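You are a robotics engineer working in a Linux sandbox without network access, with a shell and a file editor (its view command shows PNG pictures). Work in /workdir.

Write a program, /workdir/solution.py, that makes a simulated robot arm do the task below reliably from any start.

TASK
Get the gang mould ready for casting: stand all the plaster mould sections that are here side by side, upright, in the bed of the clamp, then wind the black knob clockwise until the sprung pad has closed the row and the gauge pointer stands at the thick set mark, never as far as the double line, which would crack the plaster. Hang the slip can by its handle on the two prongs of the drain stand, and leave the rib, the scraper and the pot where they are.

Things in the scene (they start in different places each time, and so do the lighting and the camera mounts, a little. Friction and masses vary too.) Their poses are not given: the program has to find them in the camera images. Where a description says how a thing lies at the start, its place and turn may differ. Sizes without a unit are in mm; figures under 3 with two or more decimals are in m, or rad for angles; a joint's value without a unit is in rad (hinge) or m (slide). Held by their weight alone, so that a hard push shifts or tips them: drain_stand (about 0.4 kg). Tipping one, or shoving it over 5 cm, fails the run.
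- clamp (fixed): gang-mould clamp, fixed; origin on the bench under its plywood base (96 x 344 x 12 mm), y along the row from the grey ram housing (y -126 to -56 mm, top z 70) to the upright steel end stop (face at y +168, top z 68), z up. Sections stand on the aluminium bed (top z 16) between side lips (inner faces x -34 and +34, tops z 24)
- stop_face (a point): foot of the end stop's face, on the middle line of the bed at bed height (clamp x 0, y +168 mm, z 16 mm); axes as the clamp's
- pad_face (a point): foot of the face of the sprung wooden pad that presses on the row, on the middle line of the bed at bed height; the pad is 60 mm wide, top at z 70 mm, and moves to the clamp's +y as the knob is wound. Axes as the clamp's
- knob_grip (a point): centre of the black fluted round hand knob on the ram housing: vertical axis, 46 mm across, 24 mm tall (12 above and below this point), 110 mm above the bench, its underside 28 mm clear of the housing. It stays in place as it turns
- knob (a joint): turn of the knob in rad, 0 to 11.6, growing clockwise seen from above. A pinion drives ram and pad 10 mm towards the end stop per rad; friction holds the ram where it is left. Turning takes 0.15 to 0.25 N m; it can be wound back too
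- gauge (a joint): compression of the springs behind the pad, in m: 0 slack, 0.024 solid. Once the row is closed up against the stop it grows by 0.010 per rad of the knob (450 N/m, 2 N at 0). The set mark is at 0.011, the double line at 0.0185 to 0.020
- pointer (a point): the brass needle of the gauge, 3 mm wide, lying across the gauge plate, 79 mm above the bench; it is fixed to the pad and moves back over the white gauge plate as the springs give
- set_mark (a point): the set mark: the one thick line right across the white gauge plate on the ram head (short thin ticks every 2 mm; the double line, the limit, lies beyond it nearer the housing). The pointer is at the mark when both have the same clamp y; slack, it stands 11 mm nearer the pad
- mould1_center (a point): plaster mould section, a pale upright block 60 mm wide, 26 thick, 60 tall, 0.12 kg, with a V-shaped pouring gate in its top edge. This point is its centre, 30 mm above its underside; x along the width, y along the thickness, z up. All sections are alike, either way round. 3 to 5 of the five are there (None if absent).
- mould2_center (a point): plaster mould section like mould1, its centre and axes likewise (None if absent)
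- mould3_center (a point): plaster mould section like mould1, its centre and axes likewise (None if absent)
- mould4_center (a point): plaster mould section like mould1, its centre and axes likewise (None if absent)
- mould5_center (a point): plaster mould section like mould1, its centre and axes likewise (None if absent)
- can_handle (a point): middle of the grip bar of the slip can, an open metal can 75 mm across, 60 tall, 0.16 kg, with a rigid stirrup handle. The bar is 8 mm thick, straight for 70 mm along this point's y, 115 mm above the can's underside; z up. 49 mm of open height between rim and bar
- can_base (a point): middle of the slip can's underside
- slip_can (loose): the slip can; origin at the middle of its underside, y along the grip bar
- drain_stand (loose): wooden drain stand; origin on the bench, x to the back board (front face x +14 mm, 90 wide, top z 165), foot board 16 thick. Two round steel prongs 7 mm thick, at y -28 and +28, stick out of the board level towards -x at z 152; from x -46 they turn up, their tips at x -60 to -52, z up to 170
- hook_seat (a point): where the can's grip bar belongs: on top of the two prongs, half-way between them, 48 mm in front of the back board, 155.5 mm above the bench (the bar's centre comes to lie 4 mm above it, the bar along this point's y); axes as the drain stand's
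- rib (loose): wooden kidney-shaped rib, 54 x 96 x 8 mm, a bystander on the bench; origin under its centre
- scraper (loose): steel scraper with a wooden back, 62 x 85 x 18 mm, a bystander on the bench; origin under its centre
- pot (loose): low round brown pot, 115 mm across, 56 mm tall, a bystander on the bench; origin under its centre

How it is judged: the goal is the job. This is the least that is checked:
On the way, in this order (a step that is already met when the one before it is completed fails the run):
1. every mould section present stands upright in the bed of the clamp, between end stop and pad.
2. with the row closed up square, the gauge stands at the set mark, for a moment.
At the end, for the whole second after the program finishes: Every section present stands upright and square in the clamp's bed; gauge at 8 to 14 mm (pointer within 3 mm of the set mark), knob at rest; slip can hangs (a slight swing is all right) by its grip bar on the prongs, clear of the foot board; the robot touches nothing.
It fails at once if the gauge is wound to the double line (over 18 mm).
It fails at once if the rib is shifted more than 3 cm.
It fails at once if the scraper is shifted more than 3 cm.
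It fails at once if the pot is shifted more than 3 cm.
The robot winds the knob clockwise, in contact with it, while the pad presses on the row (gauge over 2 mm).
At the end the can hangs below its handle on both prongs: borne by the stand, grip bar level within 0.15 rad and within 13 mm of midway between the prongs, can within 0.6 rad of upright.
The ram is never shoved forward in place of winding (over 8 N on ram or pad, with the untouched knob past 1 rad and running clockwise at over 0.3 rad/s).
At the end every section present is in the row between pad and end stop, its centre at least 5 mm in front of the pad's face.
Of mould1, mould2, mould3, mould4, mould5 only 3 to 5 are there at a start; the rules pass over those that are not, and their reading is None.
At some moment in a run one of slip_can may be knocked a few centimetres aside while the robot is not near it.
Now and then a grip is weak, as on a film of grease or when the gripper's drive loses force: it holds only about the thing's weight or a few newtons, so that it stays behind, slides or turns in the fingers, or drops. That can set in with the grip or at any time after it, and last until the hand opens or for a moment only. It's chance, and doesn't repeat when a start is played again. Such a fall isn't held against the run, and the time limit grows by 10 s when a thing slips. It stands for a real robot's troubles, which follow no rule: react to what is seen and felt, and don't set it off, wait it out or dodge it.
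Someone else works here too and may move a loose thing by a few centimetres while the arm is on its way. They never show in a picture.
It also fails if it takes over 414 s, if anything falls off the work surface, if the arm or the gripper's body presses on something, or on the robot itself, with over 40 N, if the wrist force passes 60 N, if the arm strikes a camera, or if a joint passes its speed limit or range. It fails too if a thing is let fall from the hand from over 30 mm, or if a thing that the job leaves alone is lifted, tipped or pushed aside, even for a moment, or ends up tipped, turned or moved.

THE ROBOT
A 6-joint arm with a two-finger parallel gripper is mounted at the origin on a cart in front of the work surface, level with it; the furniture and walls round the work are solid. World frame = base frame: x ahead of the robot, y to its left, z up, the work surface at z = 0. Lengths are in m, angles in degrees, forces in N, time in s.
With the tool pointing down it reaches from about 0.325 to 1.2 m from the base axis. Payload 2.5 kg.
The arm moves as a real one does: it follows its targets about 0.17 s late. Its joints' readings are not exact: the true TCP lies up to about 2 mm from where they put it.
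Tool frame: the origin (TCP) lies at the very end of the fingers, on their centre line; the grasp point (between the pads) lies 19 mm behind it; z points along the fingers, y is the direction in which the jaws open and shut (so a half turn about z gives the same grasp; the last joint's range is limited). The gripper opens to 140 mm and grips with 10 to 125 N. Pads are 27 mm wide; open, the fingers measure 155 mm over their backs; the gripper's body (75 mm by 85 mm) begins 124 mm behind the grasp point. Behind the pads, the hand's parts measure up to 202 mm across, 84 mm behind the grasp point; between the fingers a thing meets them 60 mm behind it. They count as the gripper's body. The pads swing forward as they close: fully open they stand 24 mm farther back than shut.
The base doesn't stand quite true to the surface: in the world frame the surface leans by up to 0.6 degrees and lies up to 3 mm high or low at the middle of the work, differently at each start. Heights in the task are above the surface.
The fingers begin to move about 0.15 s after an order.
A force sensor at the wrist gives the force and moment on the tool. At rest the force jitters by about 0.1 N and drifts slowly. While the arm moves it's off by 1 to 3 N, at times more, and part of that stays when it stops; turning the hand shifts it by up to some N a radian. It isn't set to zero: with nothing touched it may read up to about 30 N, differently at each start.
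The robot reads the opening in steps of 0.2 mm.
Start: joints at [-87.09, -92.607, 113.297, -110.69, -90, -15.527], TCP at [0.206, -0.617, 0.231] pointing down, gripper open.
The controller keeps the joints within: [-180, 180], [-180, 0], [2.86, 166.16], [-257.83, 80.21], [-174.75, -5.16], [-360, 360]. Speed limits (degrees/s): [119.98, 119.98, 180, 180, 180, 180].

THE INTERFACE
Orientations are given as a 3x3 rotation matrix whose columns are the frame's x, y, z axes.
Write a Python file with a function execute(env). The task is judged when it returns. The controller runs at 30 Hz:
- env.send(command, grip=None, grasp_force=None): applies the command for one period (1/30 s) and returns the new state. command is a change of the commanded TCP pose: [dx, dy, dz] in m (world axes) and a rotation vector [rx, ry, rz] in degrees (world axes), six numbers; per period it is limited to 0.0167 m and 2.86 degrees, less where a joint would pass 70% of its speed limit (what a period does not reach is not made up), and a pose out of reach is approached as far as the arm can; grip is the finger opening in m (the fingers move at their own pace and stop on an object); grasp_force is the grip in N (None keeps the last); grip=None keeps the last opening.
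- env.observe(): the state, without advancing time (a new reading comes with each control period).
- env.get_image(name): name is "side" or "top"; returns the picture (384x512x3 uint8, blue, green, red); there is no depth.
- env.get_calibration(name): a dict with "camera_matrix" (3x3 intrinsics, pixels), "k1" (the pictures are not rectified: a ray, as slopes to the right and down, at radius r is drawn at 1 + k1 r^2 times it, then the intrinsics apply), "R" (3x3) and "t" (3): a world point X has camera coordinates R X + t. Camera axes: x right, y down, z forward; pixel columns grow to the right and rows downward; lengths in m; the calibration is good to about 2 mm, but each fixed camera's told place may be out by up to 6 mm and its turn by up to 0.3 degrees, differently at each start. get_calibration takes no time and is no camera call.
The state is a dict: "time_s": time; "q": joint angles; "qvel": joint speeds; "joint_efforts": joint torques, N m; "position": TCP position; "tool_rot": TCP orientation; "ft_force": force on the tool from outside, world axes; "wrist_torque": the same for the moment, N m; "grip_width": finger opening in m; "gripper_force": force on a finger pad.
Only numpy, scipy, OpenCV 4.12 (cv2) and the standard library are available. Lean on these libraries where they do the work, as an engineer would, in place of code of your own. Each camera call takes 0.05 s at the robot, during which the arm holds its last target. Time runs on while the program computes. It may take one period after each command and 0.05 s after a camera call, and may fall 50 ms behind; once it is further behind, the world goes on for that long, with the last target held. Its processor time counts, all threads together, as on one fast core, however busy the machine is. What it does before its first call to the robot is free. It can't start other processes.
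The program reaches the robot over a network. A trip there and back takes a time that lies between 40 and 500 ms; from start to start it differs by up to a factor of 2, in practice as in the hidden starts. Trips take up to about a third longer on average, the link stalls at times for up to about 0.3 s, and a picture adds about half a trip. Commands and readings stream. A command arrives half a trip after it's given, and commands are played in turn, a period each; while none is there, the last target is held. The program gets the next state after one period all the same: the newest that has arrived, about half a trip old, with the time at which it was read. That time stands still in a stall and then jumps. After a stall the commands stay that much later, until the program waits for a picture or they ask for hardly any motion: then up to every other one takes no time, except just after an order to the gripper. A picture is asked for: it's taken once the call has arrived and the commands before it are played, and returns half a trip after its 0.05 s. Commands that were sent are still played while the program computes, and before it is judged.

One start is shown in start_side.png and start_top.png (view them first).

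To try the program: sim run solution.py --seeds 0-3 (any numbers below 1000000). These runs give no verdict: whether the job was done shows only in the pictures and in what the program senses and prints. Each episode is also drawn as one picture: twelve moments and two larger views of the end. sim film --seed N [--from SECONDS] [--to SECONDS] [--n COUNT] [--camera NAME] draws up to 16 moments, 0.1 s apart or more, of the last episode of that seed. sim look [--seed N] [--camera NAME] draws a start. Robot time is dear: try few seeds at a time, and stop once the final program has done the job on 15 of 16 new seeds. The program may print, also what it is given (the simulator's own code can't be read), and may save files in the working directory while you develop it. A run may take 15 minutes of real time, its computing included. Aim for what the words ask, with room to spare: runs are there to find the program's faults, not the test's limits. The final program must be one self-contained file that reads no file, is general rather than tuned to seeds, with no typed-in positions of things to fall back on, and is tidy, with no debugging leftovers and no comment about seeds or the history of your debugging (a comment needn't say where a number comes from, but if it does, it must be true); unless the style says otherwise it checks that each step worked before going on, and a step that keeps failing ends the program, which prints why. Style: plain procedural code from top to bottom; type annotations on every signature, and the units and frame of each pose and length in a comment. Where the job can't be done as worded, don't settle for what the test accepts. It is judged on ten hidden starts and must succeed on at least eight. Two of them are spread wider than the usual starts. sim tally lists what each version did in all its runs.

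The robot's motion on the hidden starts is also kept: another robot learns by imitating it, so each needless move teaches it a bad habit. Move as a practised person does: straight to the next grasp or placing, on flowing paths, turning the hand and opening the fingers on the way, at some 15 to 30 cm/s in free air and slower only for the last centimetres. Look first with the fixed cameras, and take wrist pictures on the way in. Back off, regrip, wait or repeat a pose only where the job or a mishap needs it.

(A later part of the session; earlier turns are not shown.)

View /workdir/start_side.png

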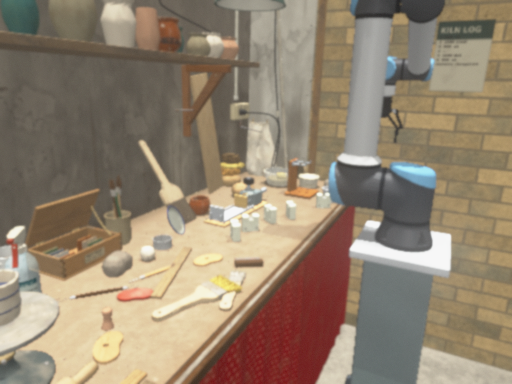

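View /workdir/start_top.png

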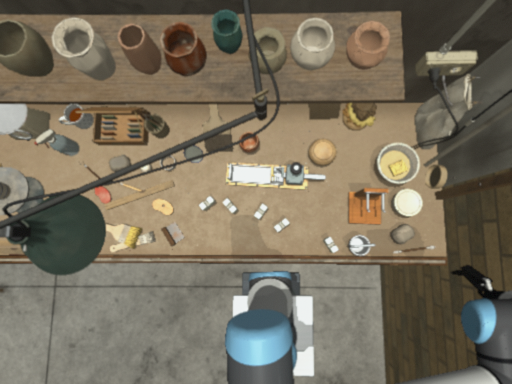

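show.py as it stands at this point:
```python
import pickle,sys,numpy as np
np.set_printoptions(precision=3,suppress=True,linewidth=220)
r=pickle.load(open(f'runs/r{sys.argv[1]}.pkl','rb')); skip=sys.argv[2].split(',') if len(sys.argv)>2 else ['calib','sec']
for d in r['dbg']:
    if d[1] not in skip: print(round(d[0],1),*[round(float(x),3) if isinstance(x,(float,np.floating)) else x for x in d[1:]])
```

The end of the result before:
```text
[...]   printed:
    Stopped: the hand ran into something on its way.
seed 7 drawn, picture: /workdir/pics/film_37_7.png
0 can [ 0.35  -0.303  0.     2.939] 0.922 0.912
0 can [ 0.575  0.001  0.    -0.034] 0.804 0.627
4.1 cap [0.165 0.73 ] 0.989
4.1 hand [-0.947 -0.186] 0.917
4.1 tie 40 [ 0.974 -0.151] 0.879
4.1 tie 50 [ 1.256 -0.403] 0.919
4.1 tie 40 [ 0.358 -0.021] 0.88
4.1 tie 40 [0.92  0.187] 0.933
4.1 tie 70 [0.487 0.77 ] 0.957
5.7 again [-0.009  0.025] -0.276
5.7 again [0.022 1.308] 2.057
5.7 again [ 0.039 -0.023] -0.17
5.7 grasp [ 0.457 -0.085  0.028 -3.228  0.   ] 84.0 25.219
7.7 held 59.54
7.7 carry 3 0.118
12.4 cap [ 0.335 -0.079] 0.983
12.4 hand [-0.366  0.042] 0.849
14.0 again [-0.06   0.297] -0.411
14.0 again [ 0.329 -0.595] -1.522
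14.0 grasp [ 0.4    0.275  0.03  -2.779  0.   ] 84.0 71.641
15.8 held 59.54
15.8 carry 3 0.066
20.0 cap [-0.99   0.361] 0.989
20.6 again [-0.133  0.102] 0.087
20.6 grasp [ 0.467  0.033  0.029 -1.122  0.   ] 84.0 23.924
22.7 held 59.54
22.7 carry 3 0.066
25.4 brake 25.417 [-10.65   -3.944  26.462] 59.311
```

```bash
cd /workdir; cat > lg.py <<'E'
import pickle,sys,numpy as np
np.set_printoptions(precision=1,suppress=True,linewidth=220)
r=pickle.load(open(f'runs/r{sys.argv[1]}.pkl','rb'));a,b,k=float(sys.argv[2]),float(sys.argv[3]),int(sys.argv[4])
L=[l for l in r['log'] if a<=l[3]['time_s']<=b];f0=L[0][3]['ft_force'];t0=L[0][3]['wrist_torque']
for h,g,f,s in L[::k]: print(round(s['time_s'],2),h[:3]*1e3,round(np.degrees(h[3])),s['position']*1e3,'F',s['ft_force']-f0,'Tz',round(s['wrist_torque'][2]-t0[2],3),round(g*1e3),round(s['grip_width']*1e3,1),round(s['gripper_force'],1),round(s['q'][5]))
E
cat > pk.py <<'E'
import pickle,sys,numpy as np,cv2
r=pickle.load(open(f'runs/r{sys.argv[1]}.pkl','rb'))
P=r['pics'];P=[P[int(i)] for i in sys.argv[2].split(',')] if len(sys.argv)>2 else P
ims=[]
for p in P:
    o=cv2.resize(p['image'][120:290,150:410],None,fx=2.5,fy=2.5,interpolation=cv2.INTER_CUBIC);cv2.putText(o,f"{p['t']:.1f}",(5,20),0,.7,(0,0,255),2);ims.append(o)
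ims+=[ims[0]*0]*(-len(ims)%3)
cv2.imwrite('m.png',np.vstack([np.hstack(ims[i:i+3]) for i in range(0,len(ims),3)]))
E
python3 lg.py 7 6.5 11.5 4;  python3 lg.py 7 17.5 19 3; python3 lg.py 7 24.5 26 2; python3 pk.py 7
```

View /workdir/m.png

```text
6.53 [456.8 -84.6  50. ] -185 [ 436.2 -154.8  120.7] F [0. 0. 0.] Tz 0.0 84 84.0 0.0 51
6.63 [456.8 -84.6  35.3] -185 [ 440.8 -140.2  113.8] F [ 1.4 -0.3  1.6] Tz 0.002 84 84.0 0.0 54
6.79 [456.8 -84.6  28.6] -185 [ 450.  -109.8   95.1] F [0.6 0.8 0.1] Tz -0.009 84 84.0 0.0 58
6.92 [456.8 -84.6  28.1] -185 [455.  -92.2  74.9] F [ 0.9  1.8 -0.7] Tz -0.001 0 84.0 0.0 61
7.05 [456.8 -84.6  28.1] -185 [456.4 -86.5  56.7] F [-0.5  2.1 -0.3] Tz -0.005 0 84.0 0.0 62
7.17 [456.8 -84.6  28.1] -185 [456.7 -85.1  42. ] F [ 0.6  1.2 -1.3] Tz 0.01 0 84.0 0.0 62
7.33 [456.8 -84.6  28.1] -185 [456.6 -84.6  32.1] F [ 0.8  1.6 -1.3] Tz 0.002 0 84.0 0.0 62
7.45 [456.8 -84.6  28.1] -185 [456.6 -84.5  29.1] F [ 0.6  1.1 -1. ] Tz -0.0 0 84.0 0.0 62
7.55 [456.8 -84.6  28.1] -185 [456.7 -84.6  28.4] F [ 1.9  0.6 -0.4] Tz 0.008 0 61.6 0.0 62
7.72 [456.8 -84.6  28.1] -185 [457.  -84.8  28.5] F [-1.4  2.1  6.8] Tz -0.001 0 59.5 16.3 62
7.82 [456.8 -84.6  31.2] -185 [457.  -84.8  28.4] F [-1.6  2.3  7.2] Tz 0.001 0 59.5 16.3 62
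7.99 [456.8 -84.6  48.6] -185 [457.  -84.8  28.4] F [-1.9  2.1  7.6] Tz -0.015 0 59.5 16.3 62
8.12 [456.8 -84.6  74.8] -185 [457.  -84.8  28.4] F [-1.8  2.3  7.5] Tz -0.005 0 59.5 16.3 62
8.25 [457.2 -83.5 100.6] -185 [456.7 -84.6  28.7] F [ 0.6  1.  -2.5] Tz -0.007 0 59.5 15.5 62
8.38 [463.5 -69.  116. ] -185 [456.4 -84.4  34.2] F [ 0.5  1.1 -4.5] Tz 0.003 0 59.5 15.5 62
8.51 [477.1 -37.5 118.2] -185 [456.6 -84.5  51.5] F [ 0.5  1.4 -2.3] Tz 0.002 0 59.5 15.5 62
8.64 [491.9  -3.3 118.2] -185 [457.1 -84.8  74.8] F [ 1.2  1.5 -1.2] Tz 0.006 0 59.5 15.5 62
8.73 [506.7  31.  118.2] -186 [457.3 -84.   89. ] F [ 0.2 -0.3 -2.1] Tz -0.007 0 59.5 15.5 63
8.85 [521.6  65.3 118.2] -186 [460.3 -77.5 105.5] F [ 0.5 -0.2 -1. ] Tz 0.0 0 59.5 15.5 64
8.96 [536.4  99.5 118.2] -186 [467.6 -61.2 114.1] F [ 0.6  0.5 -0.9] Tz -0.003 0 59.5 15.5 66
9.13 [551.2 133.8 118.2] -186 [484.9 -21.3 117.8] F [ 1.7  0.3 -2.7] Tz -0.003 0 59.5 15.5 72
9.32 [566.  168.  118.2] -186 [505.8  27.2 118.2] F [ 1.7  0.8 -2.4] Tz -0.002 0 59.5 15.5 78
9.43 [580.8 202.2 118.1] -186 [517.8  55.  118.3] F [-0.4  1.1 -2.7] Tz 0.005 0 59.5 15.5 82
9.54 [592.5 229.2 113.9] -186 [529.8  82.8 118.3] F [ 1.3  1.8 -2.3] Tz 0.004 0 59.5 15.5 86
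9.71 [595.7 236.7  98.3] -186 [548.4 125.6 118.4] F [ 0.6  1.9 -2.3] Tz -0.004 0 59.5 15.5 91
9.86 [595.8 236.9  78.6] -186 [565.  164.1 118.4] F [ 1.4  2.3 -2. ] Tz 0.006 0 59.5 15.5 95
9.97 [596.  238.4  63.4] -186 [576.9 191.5 118.2] F [ 2.   1.6 -1.9] Tz 0.005 0 59.5 15.5 98
10.1 [596.4 241.8  55.8] -186 [588.2 218.  115.2] F [ 1.1  2.4 -1.3] Tz 0.009 0 59.5 15.5 101
10.22 [596.7 244.7  50.9] -186 [593.7 230.9 105.7] F [ 0.5  3.  -1.6] Tz 0.009 0 59.5 15.5 102
10.36 [596.9 246.5  47.7] -186 [595.5 235.8  87.3] F [-0.1  1.2 -2.6] Tz -0.003 0 59.5 15.5 102
10.5 [597.  246.8  47.1] -186 [595.7 237.8  69.8] F [ 0.8  0.3 -2.2] Tz 0.01 0 59.5 15.5 103
10.66 [597.  246.8  47.1] -186 [596.1 241.1  58.1] F [ 0.3  1.7 -2. ] Tz 0.009 84 59.5 15.5 103
10.78 [597.  246.8  47.1] -186 [596.4 243.3  53.4] F [ 0.4  1.  -1.8] Tz 0.006 84 59.5 15.5 103
10.91 [597.  246.8  47.1] -186 [596.6 245.3  49.7] F [ 0.5  1.5 -2. ] Tz 0.0 84 59.5 15.5 103
11.06 [597.  246.8  51.4] -186 [596.8 246.3  47.7] F [-5.1 -3.8 11.2] Tz 0.213 84 59.5 17.4 103
11.18 [595.6 247.2  74.3] -186 [597.  246.4  47.6] F [-9.  -6.8 17.1] Tz 0.288 84 59.5 18.4 103
11.29 [579.7 251.8  94.7] -185 [597.2 246.5  47.4] F [ 0.2  1.4 -0.6] Tz 0.006 84 73.5 0.0 103
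11.37 [546.5 261.5  97.8] -181 [597.  246.8  47.2] F [ 0.6  1.1 -0.9] Tz 0.005 84 83.8 0.0 103
11.37 [510.6 271.9  98.3] -177 [597.  246.8  47.2] F [ 0.6  1.1 -0.9] Tz 0.005 84 83.8 0.0 103
17.51 [593.2 218.6  48.6] -186 [551.4 214.9  65.2] F [0. 0. 0.] Tz 0.0 0 59.5 15.2 100
17.62 [593.3 219.3  47.4] -186 [571.3 212.4  64.2] F [ 2.  -0.4  2. ] Tz -0.001 0 59.5 15.2 100
17.72 [593.3 219.3  47.3] -186 [583.8 211.9  62. ] F [ 1.9 -0.1  2. ] Tz -0.0 0 59.5 15.2 100
17.82 [593.3 219.3  47.3] -186 [589.7 213.2  58.5] F [ 1.4 -0.   1.3] Tz 0.002 84 59.5 15.2 100
17.86 [593.3 219.3  47.3] -186 [590.9 214.   56.8] F [0.5 0.  1.3] Tz -0.002 84 59.5 15.2 100
17.96 [593.3 219.3  47.3] -186 [592.3 216.   53.1] F [1.4 0.2 1.9] Tz 0.005 84 59.5 15.2 101
18.06 [593.3 219.3  47.4] -186 [592.8 217.7  50.1] F [ 0.7 -0.   2. ] Tz 0.001 84 59.5 15.2 101
18.21 [593.3 219.3  51.6] -186 [593.1 218.9  47.8] F [ 0.6 -0.2  2. ] Tz 0.002 84 59.5 15.2 101
18.31 [593.2 219.3  67.4] -186 [593.2 219.2  47.4] F [ 0.4 -0.4  2. ] Tz -0.0 84 59.5 15.2 101
18.42 [590.9 218.   87.3] -185 [593.3 219.4  47.3] F [0.3 0.1 3.2] Tz -0.001 84 79.9 0.0 101
18.51 [584.2 214.3  96.6] -179 [593.3 219.3  47.3] F [0.3 0.1 3.1] Tz -0.0 84 84.0 0.0 101
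18.57 [574.7 208.9  97.9] -172 [593.3 219.3  47.3] F [0.3 0.1 2.9] Tz -0.004 84 84.0 0.0 101
18.7 [564.7 203.4  98.1] -164 [593.1 219.3  49.1] F [0.2 0.5 1.7] Tz -0.005 84 84.0 0.0 101
18.81 [554.8 197.8  98.3] -156 [592.9 219.2  58.7] F [1.1 0.2 2.3] Tz -0.004 84 84.0 0.0 101
18.91 [544.8 192.3  98.5] -148 [592.  218.6  74.6] F [-0.3  0.4  4.2] Tz -0.022 84 84.0 0.0 100
24.52 [589.  184.1  59.1] -7 [507.8 155.9  65.7] F [0. 0. 0.] Tz 0.0 0 59.1 22.0 -73
24.58 [589.8 185.8  56.2] -7 [513.7 167.7  65.7] F [-1.   1.6 -0.3] Tz -0.0 0 59.1 22.0 -76
24.65 [590.  187.3  53.5] -7 [521.1 176.3  65.5] F [-1.2  1.3  0.3] Tz 0.009 0 59.1 22.0 -79
24.74 [590.2 188.7  51.2] -7 [534.8 182.4  65.3] F [-0.8  1.   0.4] Tz 0.007 0 59.1 22.0 -81
24.81 [590.3 189.9  49.2] -7 [546.4 183.7  65. ] F [-0.4  0.5  0.3] Tz 0.018 0 59.1 22.0 -82
24.87 [590.4 190.6  47.8] -7 [557.1 183.6  64.7] F [-0.3  0.3  0.7] Tz 0.008 0 59.1 22.0 -82
24.93 [590.4 191.   47.2] -7 [568.4 183.3  64. ] F [ 1.2  0.3 -0.4] Tz 0.016 0 59.1 22.0 -82
25.01 [590.4 191.1  47. ] -7 [578.4 183.3  62.5] F [ 1.5  0.3 -0.2] Tz 0.004 0 59.1 22.0 -82
25.07 [590.4 191.1  47. ] -7 [584.  183.9  60.4] F [ 0.7 -1.1  0. ] Tz 0.015 0 59.1 22.0 -82
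25.14 [590.4 191.1  47. ] -7 [587.1 185.   58. ] F [ 0.5 -0.2  0.1] Tz 0.005 84 59.1 22.0 -82
25.21 [590.4 191.1  47. ] -7 [588.6 186.4  55.3] F [ 0.7  0.  -0.1] Tz 0.007 84 59.1 22.0 -82
25.28 [590.4 191.1  47. ] -7 [589.5 187.9  52.6] F [ 0.4 -0.1  0.2] Tz -0.001 84 59.1 22.0 -82
25.35 [590.4 191.1  47. ] -7 [589.8 189.   50.5] F [ 0.4  0.2 -0.1] Tz 0.008 84 59.1 22.0 -82
25.42 [590.4 191.1  47. ] -7 [590.  189.9  48.9] F [-9.9 -4.  26.3] Tz -0.057 84 59.3 24.5 -82
25.48 [590.4 191.1  47.1] -7 [591.1 190.4  48.8] F [-5.1 -2.2 23.5] Tz -0.023 84 59.3 24.0 -82
```

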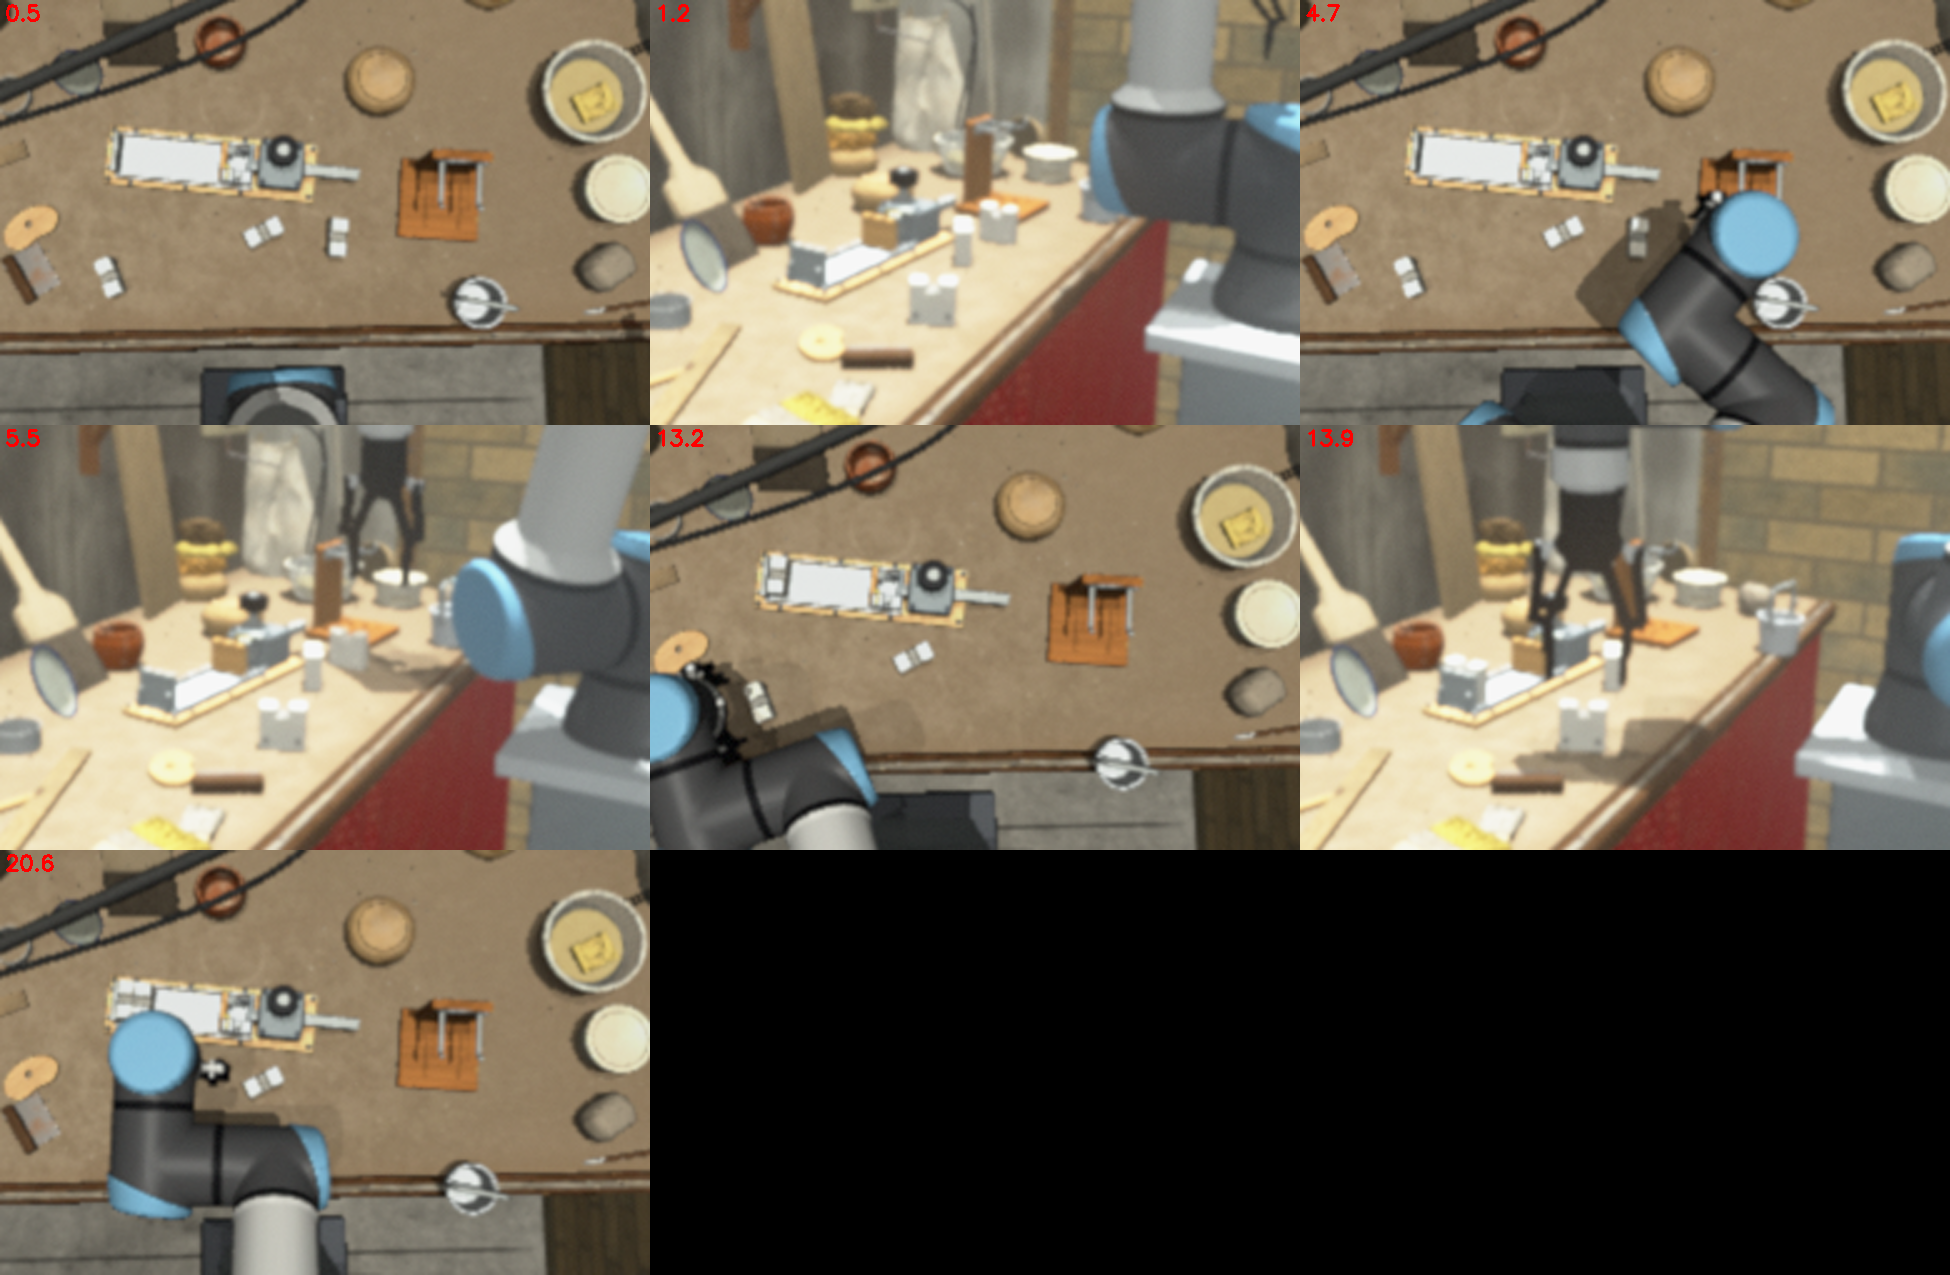

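```bash
cd /workdir; python3 lg.py 7 22.0 23.6 2;python3 lg.py 7 15.2 16.5 3; python3 lg.py 7 25.3 27 2; python3 show.py 7 sec,can,tie,again,cap,hand,grasp,held,carry
```

```text
22.02 [466.7  32.6  28.8] -64 [467.5  37.6  67.6] F [0. 0. 0.] Tz 0.0 0 84.0 0.0 -42
22.02 [466.7  32.6  28.8] -64 [467.5  37.6  67.6] F [0. 0. 0.] Tz 0.0 0 84.0 0.0 -42
22.18 [466.7  32.6  28.8] -64 [466.9  33.4  48.2] F [ 0.4  0.6 -0.8] Tz -0.0 0 84.0 0.0 -43
22.25 [466.7  32.6  28.8] -64 [466.9  32.9  41.3] F [ 0.9  0.6 -1.2] Tz 0.005 0 84.0 0.0 -43
22.31 [466.7  32.6  28.8] -64 [466.7  32.8  36.4] F [ 0.6  0.4 -1.1] Tz -0.001 0 84.0 0.0 -43
22.38 [466.7  32.6  28.8] -64 [466.5  32.7  32.6] F [ 0.4  0.5 -1.1] Tz 0.008 0 84.0 0.0 -43
22.43 [466.7  32.6  28.8] -64 [466.5  32.7  30.8] F [ 0.9  0.7 -0.7] Tz 0.003 0 84.0 0.0 -44
22.5 [466.7  32.6  28.8] -64 [466.6  32.7  29.7] F [ 0.5  0.6 -0.9] Tz -0.003 0 84.0 0.0 -44
22.56 [466.7  32.6  28.8] -64 [466.6  32.7  29.3] F [ 0.6  0.9 -0.9] Tz 0.001 0 79.9 0.0 -44
22.62 [466.7  32.6  28.8] -64 [466.6  32.7  29. ] F [ 0.5  0.9 -0.8] Tz -0.001 0 63.7 0.0 -44
22.67 [466.7  32.6  28.8] -64 [466.9  32.6  29.1] F [0.4 0.8 0.9] Tz -0.011 0 59.5 15.4 -44
22.68 [466.7  32.6  28.8] -64 [466.8  32.6  29.1] F [0.  1.1 3.2] Tz 0.007 0 59.5 15.7 -44
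22.74 [466.7  32.6  28.8] -64 [466.9  32.6  29. ] F [-1.   1.5  5.4] Tz 0.023 0 59.5 15.8 -44
22.91 [466.7  32.6  28.9] -64 [466.8  32.6  28.9] F [ 0.9  1.  -0.7] Tz -0.003 0 59.8 8.2 -44
22.98 [466.7  32.6  29.6] -64 [466.8  32.6  28.9] F [ 0.6  0.5 -0.5] Tz -0.001 0 60.0 3.1 -44
23.05 [466.7  32.6  32.3] -64 [466.8  32.6  28.9] F [ 0.7  0.6 -0.5] Tz -0.001 0 60.0 3.0 -44
23.12 [466.7  32.6  37.6] -64 [466.8  32.6  28.9] F [ 0.7  0.6 -0.4] Tz -0.002 0 60.0 2.9 -44
23.18 [466.7  32.6  44.9] -64 [466.8  32.6  28.9] F [ 0.7  0.6 -0.3] Tz -0.003 0 60.0 2.9 -44
23.23 [466.8  33.   52.6] -64 [466.7  32.6  28.9] F [ 0.8  0.6 -0.3] Tz -0.009 0 60.0 2.9 -44
23.29 [467.6  35.5  59.2] -63 [466.8  32.6  28.9] F [ 0.8  0.5 -0.4] Tz -0.002 0 60.0 2.9 -44
23.36 [469.7  42.1  63.4] -61 [466.7  32.6  28.9] F [ 0.9  0.5 -0.5] Tz 0.008 0 60.0 2.9 -44
23.43 [473.3  52.9  65.3] -57 [466.7  32.7  28.9] F [ 0.6  0.8 -1.1] Tz -0.001 0 60.0 2.9 -44
23.51 [477.7  66.4  65.6] -52 [466.6  32.7  29.6] F [ 0.7  0.7 -1.8] Tz 0.005 0 60.0 2.8 -44
23.57 [482.3  80.5  65.6] -47 [466.5  32.7  31.6] F [ 0.8  0.6 -2.1] Tz 0.001 0 59.1 22.0 -44
15.2 [399.6 275.3  29.9] -159 [399.4 275.9  48.3] F [0. 0. 0.] Tz 0.0 0 84.0 0.0 83
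15.28 [399.6 275.3  29.9] -159 [399.5 275.5  39.9] F [-0.3 -0.5  0. ] Tz -0.008 0 84.0 0.0 83
15.38 [399.6 275.3  29.9] -159 [399.4 275.3  33.6] F [-0.6  0.2  0.4] Tz 0.0 0 84.0 0.0 83
15.52 [399.6 275.3  29.9] -159 [399.5 275.2  30.7] F [-1.   0.4  0.2] Tz -0.005 0 84.0 0.0 83
15.6 [399.6 275.3  29.9] -159 [399.5 275.3  30.2] F [-1.1  0.2  0.1] Tz 0.0 0 70.1 0.0 83
15.69 [399.6 275.3  29.9] -159 [399.8 275.3  30.2] F [-2.2 -0.2  4.8] Tz -0.01 0 59.5 15.4 83
15.79 [399.6 275.3  29.9] -159 [399.8 275.3  30.1] F [-2.7 -0.5  6.4] Tz -0.011 0 59.5 15.6 83
15.91 [399.6 275.3  30.7] -159 [399.8 275.3  30.2] F [-3.  -0.5  6.8] Tz -0.006 0 59.5 15.6 83
16.01 [399.6 275.3  35.8] -159 [399.8 275.3  30.2] F [-3.  -0.4  6.9] Tz -0.004 0 59.5 15.6 83
16.1 [399.6 275.3  46. ] -159 [399.8 275.3  30.1] F [-3.2 -0.5  6.9] Tz -0.004 0 59.5 15.6 83
16.2 [401.3 274.5  57.1] -160 [399.8 275.4  30.2] F [-3.  -0.5  7. ] Tz -0.011 0 59.5 15.6 83
16.3 [411.9 269.4  64.1] -162 [399.8 275.4  30.2] F [-1.6  0.   3.3] Tz -0.009 0 59.5 15.3 83
16.42 [433.3 259.1  65.9] -167 [399.5 275.3  30.8] F [-0.8  0.1 -0.8] Tz -0.003 0 59.5 15.2 83
16.5 [458.5 247.1  65.9] -173 [399.4 275.2  32.6] F [-0.6  0.3 -1.1] Tz -0.002 0 59.5 15.2 83
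25.32 [590.4 191.1  47. ] -7 [589.7 188.5  51.5] F [0. 0. 0.] Tz 0.0 84 59.1 22.0 -82
25.38 [590.4 191.1  47. ] -7 [589.9 189.5  49.6] F [ 0.1 -0.2 -0.1] Tz 0.007 84 59.1 22.0 -82
25.45 [590.4 191.1  47.1] -7 [590.6 190.2  48.9] F [-5.2 -2.1 20.7] Tz -0.027 84 59.3 23.7 -82
25.48 [590.4 191.1  47.1] -7 [591.1 190.4  48.8] F [-5.7 -2.3 23.6] Tz -0.029 84 59.3 24.0 -82
4.1 calib [-0.264  0.06   0.052  0.091  0.442 -0.046  0.119 -0.608 -0.058 -0.555 -0.114  0.056  0.     0.     0.   ] [-0.005 -0.024  0.048  0.01 ]
4.1 calib [ 0.399 -0.238  0.363  0.116  0.629 -0.603 -0.02  -0.487 -0.142 -0.21  -0.197  0.393 -0.106  0.472  0.862] [-0.071 -0.179  0.326  0.069 -0.034 -0.123 -0.382  0.308  0.327  0.076 -0.264 -0.     0.059 -0.397]
12.4 calib [ 0.741 -0.304  0.406  0.263  0.791 -0.221 -0.012 -0.364 -0.198 -0.514 -0.16   0.333  0.013  0.448  0.935] [-0.046 -0.24   0.229  0.08  -0.069 -0.04   0.161 -0.013 -0.102 -0.119 -0.429  0.309  0.3    0.076 -0.276 -0.001  0.041 -0.397]
20.0 calib [ 0.767 -0.277  0.281  0.101  0.89  -0.296 -0.019 -0.37  -0.229 -0.497 -0.16   0.328 -0.046  0.456  0.916] [-0.186 -0.166  0.234  0.082 -0.239  0.093  0.172 -0.007  0.59  -0.239 -0.121 -0.124 -0.426  0.308  0.295  0.074 -0.28  -0.002  0.047 -0.397]
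25.4 brake 25.417 [-10.65   -3.944  26.462] 59.311
```

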